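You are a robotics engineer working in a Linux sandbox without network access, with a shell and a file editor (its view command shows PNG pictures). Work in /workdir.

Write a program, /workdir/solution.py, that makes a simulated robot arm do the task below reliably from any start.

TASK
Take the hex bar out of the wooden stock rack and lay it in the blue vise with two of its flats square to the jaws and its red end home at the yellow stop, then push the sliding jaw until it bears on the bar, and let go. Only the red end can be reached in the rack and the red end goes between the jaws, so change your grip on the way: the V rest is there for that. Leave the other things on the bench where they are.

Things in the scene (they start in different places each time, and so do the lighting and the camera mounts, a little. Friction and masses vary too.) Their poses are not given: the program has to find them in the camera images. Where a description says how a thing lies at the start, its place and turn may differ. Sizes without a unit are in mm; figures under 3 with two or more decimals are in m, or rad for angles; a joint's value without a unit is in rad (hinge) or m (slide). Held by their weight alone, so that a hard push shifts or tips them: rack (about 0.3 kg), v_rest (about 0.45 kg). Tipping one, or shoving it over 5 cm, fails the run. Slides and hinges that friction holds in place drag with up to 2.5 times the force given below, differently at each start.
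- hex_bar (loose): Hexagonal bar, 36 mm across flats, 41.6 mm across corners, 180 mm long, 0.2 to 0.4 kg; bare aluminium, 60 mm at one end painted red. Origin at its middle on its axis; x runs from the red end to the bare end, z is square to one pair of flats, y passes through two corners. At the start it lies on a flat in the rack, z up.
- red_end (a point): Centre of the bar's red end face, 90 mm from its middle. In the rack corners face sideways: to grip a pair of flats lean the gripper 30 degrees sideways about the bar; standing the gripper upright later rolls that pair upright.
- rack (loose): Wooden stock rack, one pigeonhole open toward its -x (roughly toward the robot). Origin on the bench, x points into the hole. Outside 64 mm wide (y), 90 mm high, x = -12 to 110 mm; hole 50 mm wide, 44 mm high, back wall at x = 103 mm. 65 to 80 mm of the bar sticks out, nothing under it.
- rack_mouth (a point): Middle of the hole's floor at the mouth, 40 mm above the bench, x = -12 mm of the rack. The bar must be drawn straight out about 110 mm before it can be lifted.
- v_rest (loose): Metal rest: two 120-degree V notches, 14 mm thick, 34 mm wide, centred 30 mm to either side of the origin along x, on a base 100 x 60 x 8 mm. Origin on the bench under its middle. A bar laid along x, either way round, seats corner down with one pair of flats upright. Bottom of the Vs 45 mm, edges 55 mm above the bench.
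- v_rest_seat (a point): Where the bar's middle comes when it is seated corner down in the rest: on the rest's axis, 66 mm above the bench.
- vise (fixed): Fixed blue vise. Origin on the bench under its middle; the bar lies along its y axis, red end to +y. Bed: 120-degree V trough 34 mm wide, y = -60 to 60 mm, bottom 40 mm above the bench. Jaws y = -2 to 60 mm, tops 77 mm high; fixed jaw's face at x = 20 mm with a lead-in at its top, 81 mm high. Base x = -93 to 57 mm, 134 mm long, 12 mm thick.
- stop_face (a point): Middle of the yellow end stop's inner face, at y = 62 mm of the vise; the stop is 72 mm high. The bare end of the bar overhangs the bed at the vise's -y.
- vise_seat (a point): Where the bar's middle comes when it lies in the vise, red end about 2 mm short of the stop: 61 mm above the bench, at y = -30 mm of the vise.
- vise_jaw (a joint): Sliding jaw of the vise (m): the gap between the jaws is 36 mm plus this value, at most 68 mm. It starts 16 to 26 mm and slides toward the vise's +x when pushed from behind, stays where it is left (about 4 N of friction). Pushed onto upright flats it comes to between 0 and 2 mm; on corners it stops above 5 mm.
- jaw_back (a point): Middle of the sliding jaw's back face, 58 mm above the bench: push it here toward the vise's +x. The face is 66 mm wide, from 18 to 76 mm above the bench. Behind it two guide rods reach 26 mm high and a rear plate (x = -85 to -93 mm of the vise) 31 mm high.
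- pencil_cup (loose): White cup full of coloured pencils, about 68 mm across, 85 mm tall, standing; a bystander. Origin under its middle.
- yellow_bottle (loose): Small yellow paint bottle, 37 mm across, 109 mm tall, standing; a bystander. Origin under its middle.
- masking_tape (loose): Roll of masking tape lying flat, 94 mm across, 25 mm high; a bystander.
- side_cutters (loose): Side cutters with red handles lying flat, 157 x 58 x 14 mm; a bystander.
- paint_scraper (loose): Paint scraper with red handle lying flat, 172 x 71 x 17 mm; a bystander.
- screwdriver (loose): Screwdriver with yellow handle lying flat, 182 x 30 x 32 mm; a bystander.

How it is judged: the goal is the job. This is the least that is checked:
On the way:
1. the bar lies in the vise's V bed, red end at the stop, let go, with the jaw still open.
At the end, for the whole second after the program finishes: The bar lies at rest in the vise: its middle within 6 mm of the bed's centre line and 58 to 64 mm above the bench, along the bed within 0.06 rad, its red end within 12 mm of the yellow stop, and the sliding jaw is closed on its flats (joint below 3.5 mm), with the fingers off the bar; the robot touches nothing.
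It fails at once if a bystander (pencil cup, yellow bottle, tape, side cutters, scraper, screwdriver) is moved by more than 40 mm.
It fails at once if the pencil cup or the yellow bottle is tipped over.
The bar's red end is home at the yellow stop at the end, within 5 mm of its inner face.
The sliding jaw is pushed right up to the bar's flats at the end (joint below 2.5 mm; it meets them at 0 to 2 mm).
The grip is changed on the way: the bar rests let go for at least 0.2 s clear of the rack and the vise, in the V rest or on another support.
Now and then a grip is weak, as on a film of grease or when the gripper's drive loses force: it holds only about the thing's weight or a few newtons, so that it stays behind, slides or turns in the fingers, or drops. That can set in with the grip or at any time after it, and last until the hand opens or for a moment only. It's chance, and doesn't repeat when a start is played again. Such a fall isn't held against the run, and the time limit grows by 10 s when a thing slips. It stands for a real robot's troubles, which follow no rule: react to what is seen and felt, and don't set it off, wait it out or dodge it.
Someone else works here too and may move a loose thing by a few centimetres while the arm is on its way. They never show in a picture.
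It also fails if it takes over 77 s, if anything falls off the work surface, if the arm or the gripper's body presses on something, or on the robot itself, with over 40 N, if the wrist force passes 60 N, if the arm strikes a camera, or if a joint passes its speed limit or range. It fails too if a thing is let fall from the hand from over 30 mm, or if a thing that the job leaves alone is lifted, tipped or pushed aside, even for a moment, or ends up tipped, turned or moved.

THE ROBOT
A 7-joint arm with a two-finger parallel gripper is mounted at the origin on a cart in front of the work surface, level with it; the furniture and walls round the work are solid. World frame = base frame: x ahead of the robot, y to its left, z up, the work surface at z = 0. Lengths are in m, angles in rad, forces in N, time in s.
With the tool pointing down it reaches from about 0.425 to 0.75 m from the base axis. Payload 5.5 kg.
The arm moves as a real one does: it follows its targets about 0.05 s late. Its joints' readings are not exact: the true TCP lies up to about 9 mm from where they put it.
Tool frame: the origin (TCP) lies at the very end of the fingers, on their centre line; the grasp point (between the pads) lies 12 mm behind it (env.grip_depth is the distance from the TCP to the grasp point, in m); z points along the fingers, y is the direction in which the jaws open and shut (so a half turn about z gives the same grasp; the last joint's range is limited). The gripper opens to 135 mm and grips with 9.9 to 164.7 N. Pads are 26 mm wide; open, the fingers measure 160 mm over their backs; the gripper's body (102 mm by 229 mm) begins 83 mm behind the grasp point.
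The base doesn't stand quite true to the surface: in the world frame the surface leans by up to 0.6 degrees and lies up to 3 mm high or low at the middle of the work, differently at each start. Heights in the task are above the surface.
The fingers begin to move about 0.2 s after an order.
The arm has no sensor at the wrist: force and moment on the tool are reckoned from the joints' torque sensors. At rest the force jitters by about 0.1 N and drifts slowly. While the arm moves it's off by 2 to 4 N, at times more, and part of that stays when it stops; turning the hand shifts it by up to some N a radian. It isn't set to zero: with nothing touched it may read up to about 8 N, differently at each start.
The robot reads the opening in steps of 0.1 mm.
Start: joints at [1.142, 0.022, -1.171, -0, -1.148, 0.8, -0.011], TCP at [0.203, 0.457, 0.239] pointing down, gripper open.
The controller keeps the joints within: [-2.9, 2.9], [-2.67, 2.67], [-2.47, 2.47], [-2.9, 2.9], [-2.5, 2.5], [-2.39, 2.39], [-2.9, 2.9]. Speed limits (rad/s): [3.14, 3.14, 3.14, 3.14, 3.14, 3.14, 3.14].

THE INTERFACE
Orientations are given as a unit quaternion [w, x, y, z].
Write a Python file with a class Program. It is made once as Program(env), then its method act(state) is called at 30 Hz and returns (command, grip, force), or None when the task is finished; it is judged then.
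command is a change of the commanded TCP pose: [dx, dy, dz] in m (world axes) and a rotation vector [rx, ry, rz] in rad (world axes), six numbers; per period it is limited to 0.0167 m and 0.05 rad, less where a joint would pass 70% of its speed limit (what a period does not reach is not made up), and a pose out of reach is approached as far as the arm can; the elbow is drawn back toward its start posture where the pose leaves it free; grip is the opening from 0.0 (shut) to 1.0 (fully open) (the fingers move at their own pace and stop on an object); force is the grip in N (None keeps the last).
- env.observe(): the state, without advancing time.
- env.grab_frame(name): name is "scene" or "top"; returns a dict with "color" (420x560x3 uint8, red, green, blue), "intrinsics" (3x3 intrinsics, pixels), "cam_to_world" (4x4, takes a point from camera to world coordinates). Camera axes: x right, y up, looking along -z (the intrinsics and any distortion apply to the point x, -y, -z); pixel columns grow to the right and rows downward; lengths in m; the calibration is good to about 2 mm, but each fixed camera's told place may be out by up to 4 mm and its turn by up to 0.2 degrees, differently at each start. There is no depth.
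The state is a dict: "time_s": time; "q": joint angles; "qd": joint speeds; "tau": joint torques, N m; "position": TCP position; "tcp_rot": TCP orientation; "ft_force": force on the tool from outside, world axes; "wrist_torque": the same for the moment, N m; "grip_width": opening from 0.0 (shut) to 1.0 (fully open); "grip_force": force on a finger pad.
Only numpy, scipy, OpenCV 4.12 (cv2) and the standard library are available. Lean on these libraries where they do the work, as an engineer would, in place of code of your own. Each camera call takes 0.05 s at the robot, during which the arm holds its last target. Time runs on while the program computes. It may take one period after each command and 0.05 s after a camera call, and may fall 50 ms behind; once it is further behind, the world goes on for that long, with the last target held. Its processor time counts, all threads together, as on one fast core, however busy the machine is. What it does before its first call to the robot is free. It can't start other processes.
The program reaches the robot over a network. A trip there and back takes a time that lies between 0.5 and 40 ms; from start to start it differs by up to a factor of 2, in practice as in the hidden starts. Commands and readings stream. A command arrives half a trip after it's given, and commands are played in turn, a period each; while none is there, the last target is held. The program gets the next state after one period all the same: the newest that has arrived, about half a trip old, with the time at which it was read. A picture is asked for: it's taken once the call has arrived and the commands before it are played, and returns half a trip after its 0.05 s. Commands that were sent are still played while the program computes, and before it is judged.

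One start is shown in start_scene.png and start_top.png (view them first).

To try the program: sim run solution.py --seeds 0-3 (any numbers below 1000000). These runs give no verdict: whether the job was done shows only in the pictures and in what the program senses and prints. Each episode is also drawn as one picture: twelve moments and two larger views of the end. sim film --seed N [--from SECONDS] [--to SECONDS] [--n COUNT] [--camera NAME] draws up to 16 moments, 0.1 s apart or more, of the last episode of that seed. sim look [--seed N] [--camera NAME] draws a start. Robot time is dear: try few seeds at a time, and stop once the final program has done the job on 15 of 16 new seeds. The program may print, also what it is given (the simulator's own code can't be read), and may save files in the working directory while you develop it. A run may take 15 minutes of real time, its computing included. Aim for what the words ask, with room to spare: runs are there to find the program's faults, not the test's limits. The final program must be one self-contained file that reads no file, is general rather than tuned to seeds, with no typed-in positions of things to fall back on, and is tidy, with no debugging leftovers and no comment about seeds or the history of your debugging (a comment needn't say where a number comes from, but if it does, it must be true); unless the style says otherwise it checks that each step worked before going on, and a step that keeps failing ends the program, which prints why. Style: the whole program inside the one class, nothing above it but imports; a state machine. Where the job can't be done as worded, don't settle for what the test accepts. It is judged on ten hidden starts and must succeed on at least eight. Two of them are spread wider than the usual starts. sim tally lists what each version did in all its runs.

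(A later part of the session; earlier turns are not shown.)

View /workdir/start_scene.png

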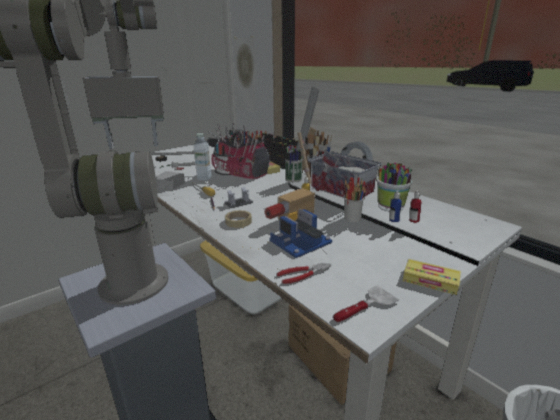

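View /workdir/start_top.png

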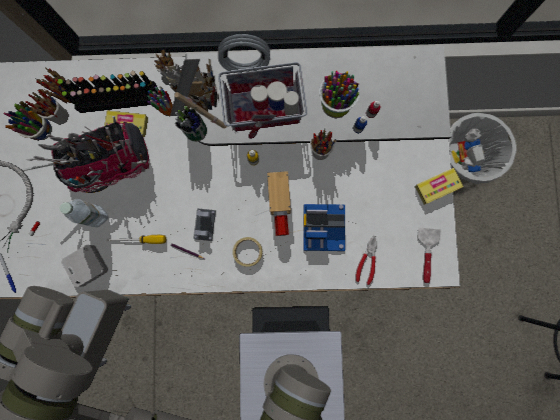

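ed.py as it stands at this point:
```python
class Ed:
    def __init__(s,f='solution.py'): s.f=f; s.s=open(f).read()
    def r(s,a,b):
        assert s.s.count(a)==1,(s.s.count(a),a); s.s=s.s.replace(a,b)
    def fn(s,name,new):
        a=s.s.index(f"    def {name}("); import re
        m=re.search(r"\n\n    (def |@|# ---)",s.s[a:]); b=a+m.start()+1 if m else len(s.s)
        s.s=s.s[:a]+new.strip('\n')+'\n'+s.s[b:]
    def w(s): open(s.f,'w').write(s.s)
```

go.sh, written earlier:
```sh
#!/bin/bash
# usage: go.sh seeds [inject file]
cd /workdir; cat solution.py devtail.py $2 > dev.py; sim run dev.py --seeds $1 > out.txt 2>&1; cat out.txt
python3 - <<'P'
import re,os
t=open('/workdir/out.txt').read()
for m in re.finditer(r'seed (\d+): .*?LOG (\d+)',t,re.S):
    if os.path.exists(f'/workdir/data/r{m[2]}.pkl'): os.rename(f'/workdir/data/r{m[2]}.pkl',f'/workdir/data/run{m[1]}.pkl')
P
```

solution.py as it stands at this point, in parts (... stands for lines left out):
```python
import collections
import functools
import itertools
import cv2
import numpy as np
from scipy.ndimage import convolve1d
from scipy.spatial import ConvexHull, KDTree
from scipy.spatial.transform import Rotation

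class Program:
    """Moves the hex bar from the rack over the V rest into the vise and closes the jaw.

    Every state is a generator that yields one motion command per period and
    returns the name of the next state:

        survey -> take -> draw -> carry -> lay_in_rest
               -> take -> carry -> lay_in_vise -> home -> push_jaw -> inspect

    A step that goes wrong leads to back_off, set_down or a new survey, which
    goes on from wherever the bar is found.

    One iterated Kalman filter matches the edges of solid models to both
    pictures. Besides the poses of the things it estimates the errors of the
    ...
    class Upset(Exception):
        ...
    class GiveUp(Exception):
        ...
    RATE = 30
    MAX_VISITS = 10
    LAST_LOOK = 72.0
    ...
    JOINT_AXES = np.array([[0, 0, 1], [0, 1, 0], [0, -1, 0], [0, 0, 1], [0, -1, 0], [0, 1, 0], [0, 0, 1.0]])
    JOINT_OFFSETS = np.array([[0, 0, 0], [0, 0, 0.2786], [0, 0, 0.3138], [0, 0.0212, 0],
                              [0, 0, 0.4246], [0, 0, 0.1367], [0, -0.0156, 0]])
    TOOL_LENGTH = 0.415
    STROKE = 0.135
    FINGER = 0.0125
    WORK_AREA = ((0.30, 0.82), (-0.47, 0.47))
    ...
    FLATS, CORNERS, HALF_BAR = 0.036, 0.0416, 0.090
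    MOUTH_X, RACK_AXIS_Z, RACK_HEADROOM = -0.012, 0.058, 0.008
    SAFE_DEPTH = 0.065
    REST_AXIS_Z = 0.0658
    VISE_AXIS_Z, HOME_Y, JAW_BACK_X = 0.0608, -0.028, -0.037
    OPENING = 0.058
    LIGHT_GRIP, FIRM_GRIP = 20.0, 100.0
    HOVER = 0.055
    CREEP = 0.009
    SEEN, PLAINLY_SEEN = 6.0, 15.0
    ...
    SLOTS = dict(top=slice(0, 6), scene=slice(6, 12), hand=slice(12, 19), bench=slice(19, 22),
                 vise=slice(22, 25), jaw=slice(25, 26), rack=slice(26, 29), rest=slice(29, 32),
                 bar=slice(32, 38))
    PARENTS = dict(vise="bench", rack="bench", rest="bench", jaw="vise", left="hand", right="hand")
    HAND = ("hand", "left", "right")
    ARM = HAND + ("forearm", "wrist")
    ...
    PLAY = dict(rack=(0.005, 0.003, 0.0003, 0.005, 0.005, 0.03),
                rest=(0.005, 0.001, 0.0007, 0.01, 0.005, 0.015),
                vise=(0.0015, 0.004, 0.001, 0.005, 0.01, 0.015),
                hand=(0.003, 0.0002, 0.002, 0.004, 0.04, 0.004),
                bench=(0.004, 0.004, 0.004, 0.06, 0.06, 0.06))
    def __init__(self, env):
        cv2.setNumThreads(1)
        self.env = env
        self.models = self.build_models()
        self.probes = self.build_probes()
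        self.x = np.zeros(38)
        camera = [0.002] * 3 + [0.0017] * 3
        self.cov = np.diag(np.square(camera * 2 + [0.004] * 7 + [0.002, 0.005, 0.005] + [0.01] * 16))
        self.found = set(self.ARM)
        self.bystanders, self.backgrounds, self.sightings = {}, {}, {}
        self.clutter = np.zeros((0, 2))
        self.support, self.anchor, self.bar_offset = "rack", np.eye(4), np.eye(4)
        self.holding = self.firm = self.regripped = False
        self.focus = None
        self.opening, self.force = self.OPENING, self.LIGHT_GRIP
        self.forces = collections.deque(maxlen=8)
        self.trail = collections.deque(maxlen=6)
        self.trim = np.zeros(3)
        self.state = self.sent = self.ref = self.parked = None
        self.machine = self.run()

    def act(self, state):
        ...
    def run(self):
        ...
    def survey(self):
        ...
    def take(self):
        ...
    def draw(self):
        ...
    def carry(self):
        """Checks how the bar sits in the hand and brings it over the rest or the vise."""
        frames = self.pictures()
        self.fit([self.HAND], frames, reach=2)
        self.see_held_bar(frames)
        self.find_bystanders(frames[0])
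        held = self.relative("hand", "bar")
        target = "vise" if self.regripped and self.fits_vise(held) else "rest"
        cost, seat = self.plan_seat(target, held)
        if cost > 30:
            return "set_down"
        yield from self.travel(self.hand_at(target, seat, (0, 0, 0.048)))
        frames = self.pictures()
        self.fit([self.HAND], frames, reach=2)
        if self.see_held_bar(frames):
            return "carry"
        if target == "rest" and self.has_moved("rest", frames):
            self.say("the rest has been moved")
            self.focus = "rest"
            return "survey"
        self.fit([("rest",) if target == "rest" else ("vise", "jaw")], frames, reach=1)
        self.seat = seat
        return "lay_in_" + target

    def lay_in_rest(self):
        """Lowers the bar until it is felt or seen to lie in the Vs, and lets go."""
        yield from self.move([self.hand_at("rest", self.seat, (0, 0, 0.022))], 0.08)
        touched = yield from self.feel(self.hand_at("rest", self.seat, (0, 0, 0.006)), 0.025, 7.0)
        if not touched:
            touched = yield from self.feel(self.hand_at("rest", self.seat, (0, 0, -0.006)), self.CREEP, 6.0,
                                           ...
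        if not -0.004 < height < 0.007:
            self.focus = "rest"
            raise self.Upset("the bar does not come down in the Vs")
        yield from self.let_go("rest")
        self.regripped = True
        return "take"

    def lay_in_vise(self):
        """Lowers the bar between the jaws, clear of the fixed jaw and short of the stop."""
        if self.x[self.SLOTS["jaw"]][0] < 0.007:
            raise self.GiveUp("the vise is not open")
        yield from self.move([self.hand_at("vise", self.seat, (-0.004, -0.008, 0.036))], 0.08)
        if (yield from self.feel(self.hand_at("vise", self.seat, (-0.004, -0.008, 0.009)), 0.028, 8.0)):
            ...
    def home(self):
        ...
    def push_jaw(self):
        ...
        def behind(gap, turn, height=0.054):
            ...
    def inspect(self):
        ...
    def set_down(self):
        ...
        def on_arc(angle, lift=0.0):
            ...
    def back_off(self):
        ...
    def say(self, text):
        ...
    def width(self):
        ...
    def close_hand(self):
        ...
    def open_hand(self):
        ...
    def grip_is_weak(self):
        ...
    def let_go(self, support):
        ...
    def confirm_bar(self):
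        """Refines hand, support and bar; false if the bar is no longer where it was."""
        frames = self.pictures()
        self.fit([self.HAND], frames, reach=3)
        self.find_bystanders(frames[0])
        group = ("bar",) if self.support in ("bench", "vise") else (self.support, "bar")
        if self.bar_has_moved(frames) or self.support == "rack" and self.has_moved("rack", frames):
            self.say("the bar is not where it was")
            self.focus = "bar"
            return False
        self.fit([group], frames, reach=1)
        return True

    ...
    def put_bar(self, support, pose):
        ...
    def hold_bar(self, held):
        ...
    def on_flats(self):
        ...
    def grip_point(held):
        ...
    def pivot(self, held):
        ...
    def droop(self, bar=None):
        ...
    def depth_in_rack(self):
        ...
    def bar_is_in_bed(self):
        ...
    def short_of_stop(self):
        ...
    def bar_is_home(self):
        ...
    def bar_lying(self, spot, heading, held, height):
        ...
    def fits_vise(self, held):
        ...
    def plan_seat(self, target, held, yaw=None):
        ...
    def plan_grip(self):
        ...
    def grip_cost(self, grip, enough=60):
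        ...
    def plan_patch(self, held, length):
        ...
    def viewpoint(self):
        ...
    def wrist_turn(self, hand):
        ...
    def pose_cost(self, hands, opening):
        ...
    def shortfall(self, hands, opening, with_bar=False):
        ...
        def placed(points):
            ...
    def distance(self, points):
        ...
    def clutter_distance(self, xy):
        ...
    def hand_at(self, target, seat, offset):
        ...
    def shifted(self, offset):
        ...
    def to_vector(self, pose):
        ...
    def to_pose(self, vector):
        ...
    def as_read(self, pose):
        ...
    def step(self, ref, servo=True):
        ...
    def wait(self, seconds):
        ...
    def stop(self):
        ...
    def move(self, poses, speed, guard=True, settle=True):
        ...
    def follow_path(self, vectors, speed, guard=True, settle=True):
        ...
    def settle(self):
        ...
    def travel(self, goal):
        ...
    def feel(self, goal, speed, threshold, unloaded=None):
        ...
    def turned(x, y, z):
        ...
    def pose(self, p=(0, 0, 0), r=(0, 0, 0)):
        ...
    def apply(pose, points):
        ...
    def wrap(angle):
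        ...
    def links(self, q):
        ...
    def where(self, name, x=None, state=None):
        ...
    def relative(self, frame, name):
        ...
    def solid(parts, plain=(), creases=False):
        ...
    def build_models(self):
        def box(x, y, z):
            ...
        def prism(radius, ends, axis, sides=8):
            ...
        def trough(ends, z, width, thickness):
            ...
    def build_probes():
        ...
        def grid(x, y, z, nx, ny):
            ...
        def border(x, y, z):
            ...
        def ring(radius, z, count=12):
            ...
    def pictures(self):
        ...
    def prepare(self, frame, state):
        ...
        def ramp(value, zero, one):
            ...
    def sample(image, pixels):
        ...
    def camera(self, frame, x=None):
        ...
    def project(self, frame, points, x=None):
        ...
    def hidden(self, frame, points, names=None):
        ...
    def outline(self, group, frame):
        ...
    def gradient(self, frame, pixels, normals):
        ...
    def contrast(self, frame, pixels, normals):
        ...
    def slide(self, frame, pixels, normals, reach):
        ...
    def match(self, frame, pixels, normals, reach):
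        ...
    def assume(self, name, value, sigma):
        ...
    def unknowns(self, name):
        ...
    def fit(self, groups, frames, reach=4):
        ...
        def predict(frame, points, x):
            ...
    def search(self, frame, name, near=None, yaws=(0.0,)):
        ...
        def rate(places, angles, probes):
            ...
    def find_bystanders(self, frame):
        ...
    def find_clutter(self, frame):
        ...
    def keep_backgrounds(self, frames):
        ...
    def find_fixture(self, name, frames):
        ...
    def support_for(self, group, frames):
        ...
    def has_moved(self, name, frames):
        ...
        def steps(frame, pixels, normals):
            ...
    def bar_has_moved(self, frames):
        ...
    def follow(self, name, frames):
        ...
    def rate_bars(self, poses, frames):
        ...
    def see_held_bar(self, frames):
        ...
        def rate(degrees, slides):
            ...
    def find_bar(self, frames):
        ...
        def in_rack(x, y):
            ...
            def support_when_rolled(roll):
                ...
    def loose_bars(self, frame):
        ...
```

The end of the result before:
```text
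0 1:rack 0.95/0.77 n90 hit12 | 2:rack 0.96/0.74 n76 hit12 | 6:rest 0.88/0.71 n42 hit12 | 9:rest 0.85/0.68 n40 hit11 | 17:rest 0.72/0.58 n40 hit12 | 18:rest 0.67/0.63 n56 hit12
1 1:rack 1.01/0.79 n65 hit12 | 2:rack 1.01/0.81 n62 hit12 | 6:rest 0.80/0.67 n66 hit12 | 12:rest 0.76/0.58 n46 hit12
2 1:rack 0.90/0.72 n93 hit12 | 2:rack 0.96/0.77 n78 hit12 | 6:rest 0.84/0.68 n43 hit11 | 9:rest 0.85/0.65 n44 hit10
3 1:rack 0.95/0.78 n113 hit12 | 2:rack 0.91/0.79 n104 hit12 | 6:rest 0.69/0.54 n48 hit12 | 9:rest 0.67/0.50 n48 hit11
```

```bash
cd /workdir; python3 - <<'E'
from ed import Ed
e=Ed()
e.r('''        if target == "rest" and self.has_moved("rest", frames):
            self.say("the rest has been moved")
            self.focus = "rest"
            return "survey"
''','''        if target == "rest" and self.has_moved("rest", frames) and self.doubt("rest"):
            return "survey"
''')
e.r('''        if self.bar_has_moved(frames) or self.support == "rack" and self.has_moved("rack", frames):
            self.say("the bar is not where it was")
            self.focus = "bar"
            return False
        self.fit([group], frames, reach=1)
        return True
''','''        moved = self.bar_has_moved(frames) or self.support == "rack" and self.has_moved("rack", frames)
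        if moved and self.doubt("bar"):
            return False
        self.fit([group], frames, reach=1)
        return True

    def doubt(self, name):
        """Asks for a survey of a thing, unless the last one has found it just where it was thought to be."""
        place = self.where(name)[:3, 3]
        if np.linalg.norm(place - self.doubted.get(name, np.inf)) < 0.005:
            return False
        self.say(f"the {name} is not where it was")
        self.doubted[name], self.focus = place, name
        return True
''')
e.r("self.bystanders, self.backgrounds, self.sightings = {}, {}, {}","self.bystanders, self.backgrounds, self.sightings, self.doubted = {}, {}, {}, {}")
e.w()
E
cat > inj.py <<'E'

def pick():
    import glob
    for n,name in enumerate(open('/workdir/scen.txt').read().split()):
        try: os.close(os.open('/workdir/data/lock%d'%n,os.O_CREAT|os.O_EXCL)); return name
        except FileExistsError: pass
    return 'none'
def inject(s,r):
    I=s.inj
    if 'name' not in I: I['name']=pick(); print('SCENARIO',I['name'])
    t=s.state['time_s']; names=[m[1] for m in s.msgs]; c,g,f=r; name=I['name']
    speed=np.linalg.norm(c[:2])*30
    if 'move' in name:
        if 'm1' not in I and t>1.5: I['m1']=1; s.x[s.SLOTS['rack']]+=[.018,-.02,.1]
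        if 'm2' not in I and 'carry' in names: I['m2']=1; s.x[s.SLOTS['rest']]+=[-.02,.02,-.15]
    second='lay_in_rest' in names
    trig=False
    if name.endswith('1'): trig=names[-1]=='carry' and not second and speed>.2
    if name.endswith('2'): trig=names[-1]=='carry' and second and speed>.15
    if name.endswith('D'): trig=names[-1]=='draw' and speed>.07 and s.depth_in_rack()<.04
    if name.endswith('E'): trig=names[-1]=='draw' and speed>.03
    if name.endswith('V'): trig=names[-1]=='lay_in_vise'
    if name.endswith('R'): trig=names[-1]=='lay_in_rest'
    if trig and 't0' not in I: I['t0']=t; print('INJECT',t)
    if 't0' in I and 'over' not in I:
        if s.opening>0.01: I['over']=1
        elif name.startswith('soft'):
            f=9.9; s.firm=False
        elif name.startswith('weak'): f=9.9
        elif name.startswith('drop'):
            s.firm=False
            if t<I['t0']+.6: g=(.036 if 'w' not in I else I['w'])/.135+.012
        elif name.startswith('blip'):
            s.firm=False; f=9.9 if t<I['t0']+.6 else f
            if t<I['t0']+.1: g=.0362/.135
    return c,g,f
Program.INJECT=inject
E
cat > sc.sh <<'E'
cd /workdir; rm -f data/lock*; echo $2 > scen.txt; ./go.sh $1 inj.py | grep -v 'LOG\|printed'
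E
bash sc.sh 4-7 "move drop1 drop2 soft1"
```

```text
seed 4: ran (54.83 s, 2.69 s of it while the program computed)
  peaks (forces smoothed over 0.04 s; joint_speed as a share of its limit): {'wrist_N': 27.39, 'joint_speed': 0.7}
      0.0 s  survey
      0.1 s  the bar is found at the rack
      0.1 s  take
    SCENARIO drop1
      5.6 s  draw
      9.3 s  carry
      9.4 s  the bar has turned 26 degrees and slid 1 mm in the hand
     12.2 s  the bar has turned 11 degrees and slid 1 mm in the hand
     12.2 s  carry
     13.2 s  lay_in_rest
     14.3 s  the bar stops 17.2 mm above its seat
     14.3 s  lay_in_rest: the bar does not come down in the Vs
     14.3 s  back_off
     15.1 s  survey
     17.1 s  carry
     19.4 s  lay_in_rest
     20.9 s  the bar stops 15.7 mm above its seat
     20.9 s  lay_in_rest: the bar does not come down in the Vs
     20.9 s  back_off
     21.6 s  survey
     23.7 s  carry
     26.0 s  the bar has turned 9 degrees and slid 1 mm in the hand
     26.0 s  carry
     26.9 s  lay_in_rest
     29.5 s  the bar stops 0.5 mm above its seat
     30.5 s  take
     35.5 s  carry
     38.8 s  lay_in_vise
     41.4 s  home
     42.2 s  the stop is felt True 0.9 mm early
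     43.6 s  bedded at [  1.2 -29.   63.9]
     44.8 s  push_jaw
     50.3 s  the jaw bears at 3.1 mm
     51.9 s  inspect
     53.5 s  final [  2.6 -28.8  62.1] jaw 0.8
     53.5 s  done: the bar is clamped in the vise
seed 5: ran (51.63 s, 2.34 s of it while the program computed)
  peaks (forces smoothed over 0.04 s; joint_speed as a share of its limit): {'wrist_N': 32.85, 'joint_speed': 0.48}
      0.0 s  survey
      0.1 s  the bar is found at the rack
      0.1 s  take
    SCENARIO move
      3.9 s  the bar is not where it was
      3.9 s  survey
      5.8 s  the bar is found at the rack
      5.8 s  take
     10.8 s  draw
     14.0 s  carry
     16.7 s  the rest is not where it was
     16.7 s  survey
     18.4 s  carry
     20.4 s  lay_in_rest
     22.7 s  the bar stops 0.4 mm above its seat
     23.6 s  take
     30.2 s  carry
     32.5 s  lay_in_vise
     34.0 s  lay_in_vise: the bar struck the vise on its way down
     34.0 s  back_off
     34.8 s  carry
     34.9 s  the bar has turned 15 degrees and slid 4 mm in the hand
     36.2 s  lay_in_vise
     38.3 s  home
     39.1 s  the stop is felt True 1.0 mm early
     40.2 s  bedded at [  0.2 -28.9  62.5]
     41.3 s  push_jaw
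     47.2 s  the jaw bears at 1.8 mm
     48.8 s  inspect
     50.3 s  final [  2.4 -28.6  61.8] jaw 0.9
     50.3 s  done: the bar is clamped in the vise
seed 6: stopped at 77.00 s: out of time (77.0 s, 4.28 s of it while the program computed)
  peaks (forces smoothed over 0.04 s; joint_speed as a share of its limit): {'wrist_N': 51.08, 'joint_speed': 0.43}
      0.0 s  survey
      0.1 s  the bar is found at the rack
      0.1 s  take
    SCENARIO drop2
      7.1 s  draw
     10.3 s  carry
     13.2 s  lay_in_rest
     15.6 s  the bar stops 0.2 mm above its seat
     16.6 s  take
     23.2 s  carry
    INJECT 23.6917
     24.6 s  carry: the bar has slipped out of the fingers
     24.6 s  back_off
     25.8 s  survey
     28.9 s  the bar is found at the bench
     28.9 s  take
     36.1 s  take: the fingers closed to 25 mm
     36.1 s  back_off
     37.2 s  survey
     39.3 s  the bar is found at the bench
     39.3 s  take
     47.1 s  the grip is weak: gripping anew
     48.7 s  take: the fingers closed to 0 mm
     48.7 s  back_off
     49.3 s  survey
     51.5 s  the bar is found at the bench
     51.5 s  take
     58.1 s  take: the fingers closed to 24 mm
     58.1 s  back_off
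     59.1 s  survey
     61.4 s  the bar is found at the bench
     61.4 s  take
     67.8 s  take: the fingers closed to 26 mm
     67.8 s  back_off
     68.8 s  survey
     71.0 s  the bar is found at the bench
     71.0 s  take
seed 7: ran (65.31 s, 2.63 s of it while the program computed)
  peaks (forces smoothed over 0.04 s; joint_speed as a share of its limit): {'wrist_N': 27.4, 'joint_speed': 0.54}
      0.0 s  survey
      0.1 s  the bar is found at the rack
      0.1 s  take
    SCENARIO soft1
      6.7 s  draw
      9.9 s  carry
    INJECT 11.6
     12.8 s  the bar has turned 46 degrees and slid 2 mm in the hand
     12.8 s  carry
     18.2 s  the bar has turned 83 degrees and slid 21 mm in the hand
     18.2 s  carry
     18.4 s  set_down
     21.4 s  set_down: the hand has run into something
     21.4 s  back_off
     22.6 s  carry
     22.7 s  set_down
     26.6 s  survey
     28.7 s  the bar is found at the bench
     28.7 s  take
     35.8 s  carry
     38.3 s  lay_in_rest
     40.6 s  the bar stops 1.1 mm above its seat
     41.5 s  take
     46.9 s  carry
     49.1 s  lay_in_vise
     51.2 s  home
     52.3 s  the stop is felt True 2.0 mm early
     53.4 s  bedded at [  0.5 -30.5  63.3]
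     54.5 s  push_jaw
     60.6 s  the jaw bears at 2.1 mm
     62.1 s  inspect
     64.0 s  final [  2.2 -27.4  61.7] jaw 1.1
     64.0 s  done: the bar is clamped in the vise
seed 4 drawn, picture: /workdir/pics/film_19_4.png
seed 5 drawn, picture: /workdir/pics/film_19_5.png
seed 6 drawn, picture: /workdir/pics/film_19_6.png
seed 7 drawn, picture: /workdir/pics/film_19_7.png
4 run
```

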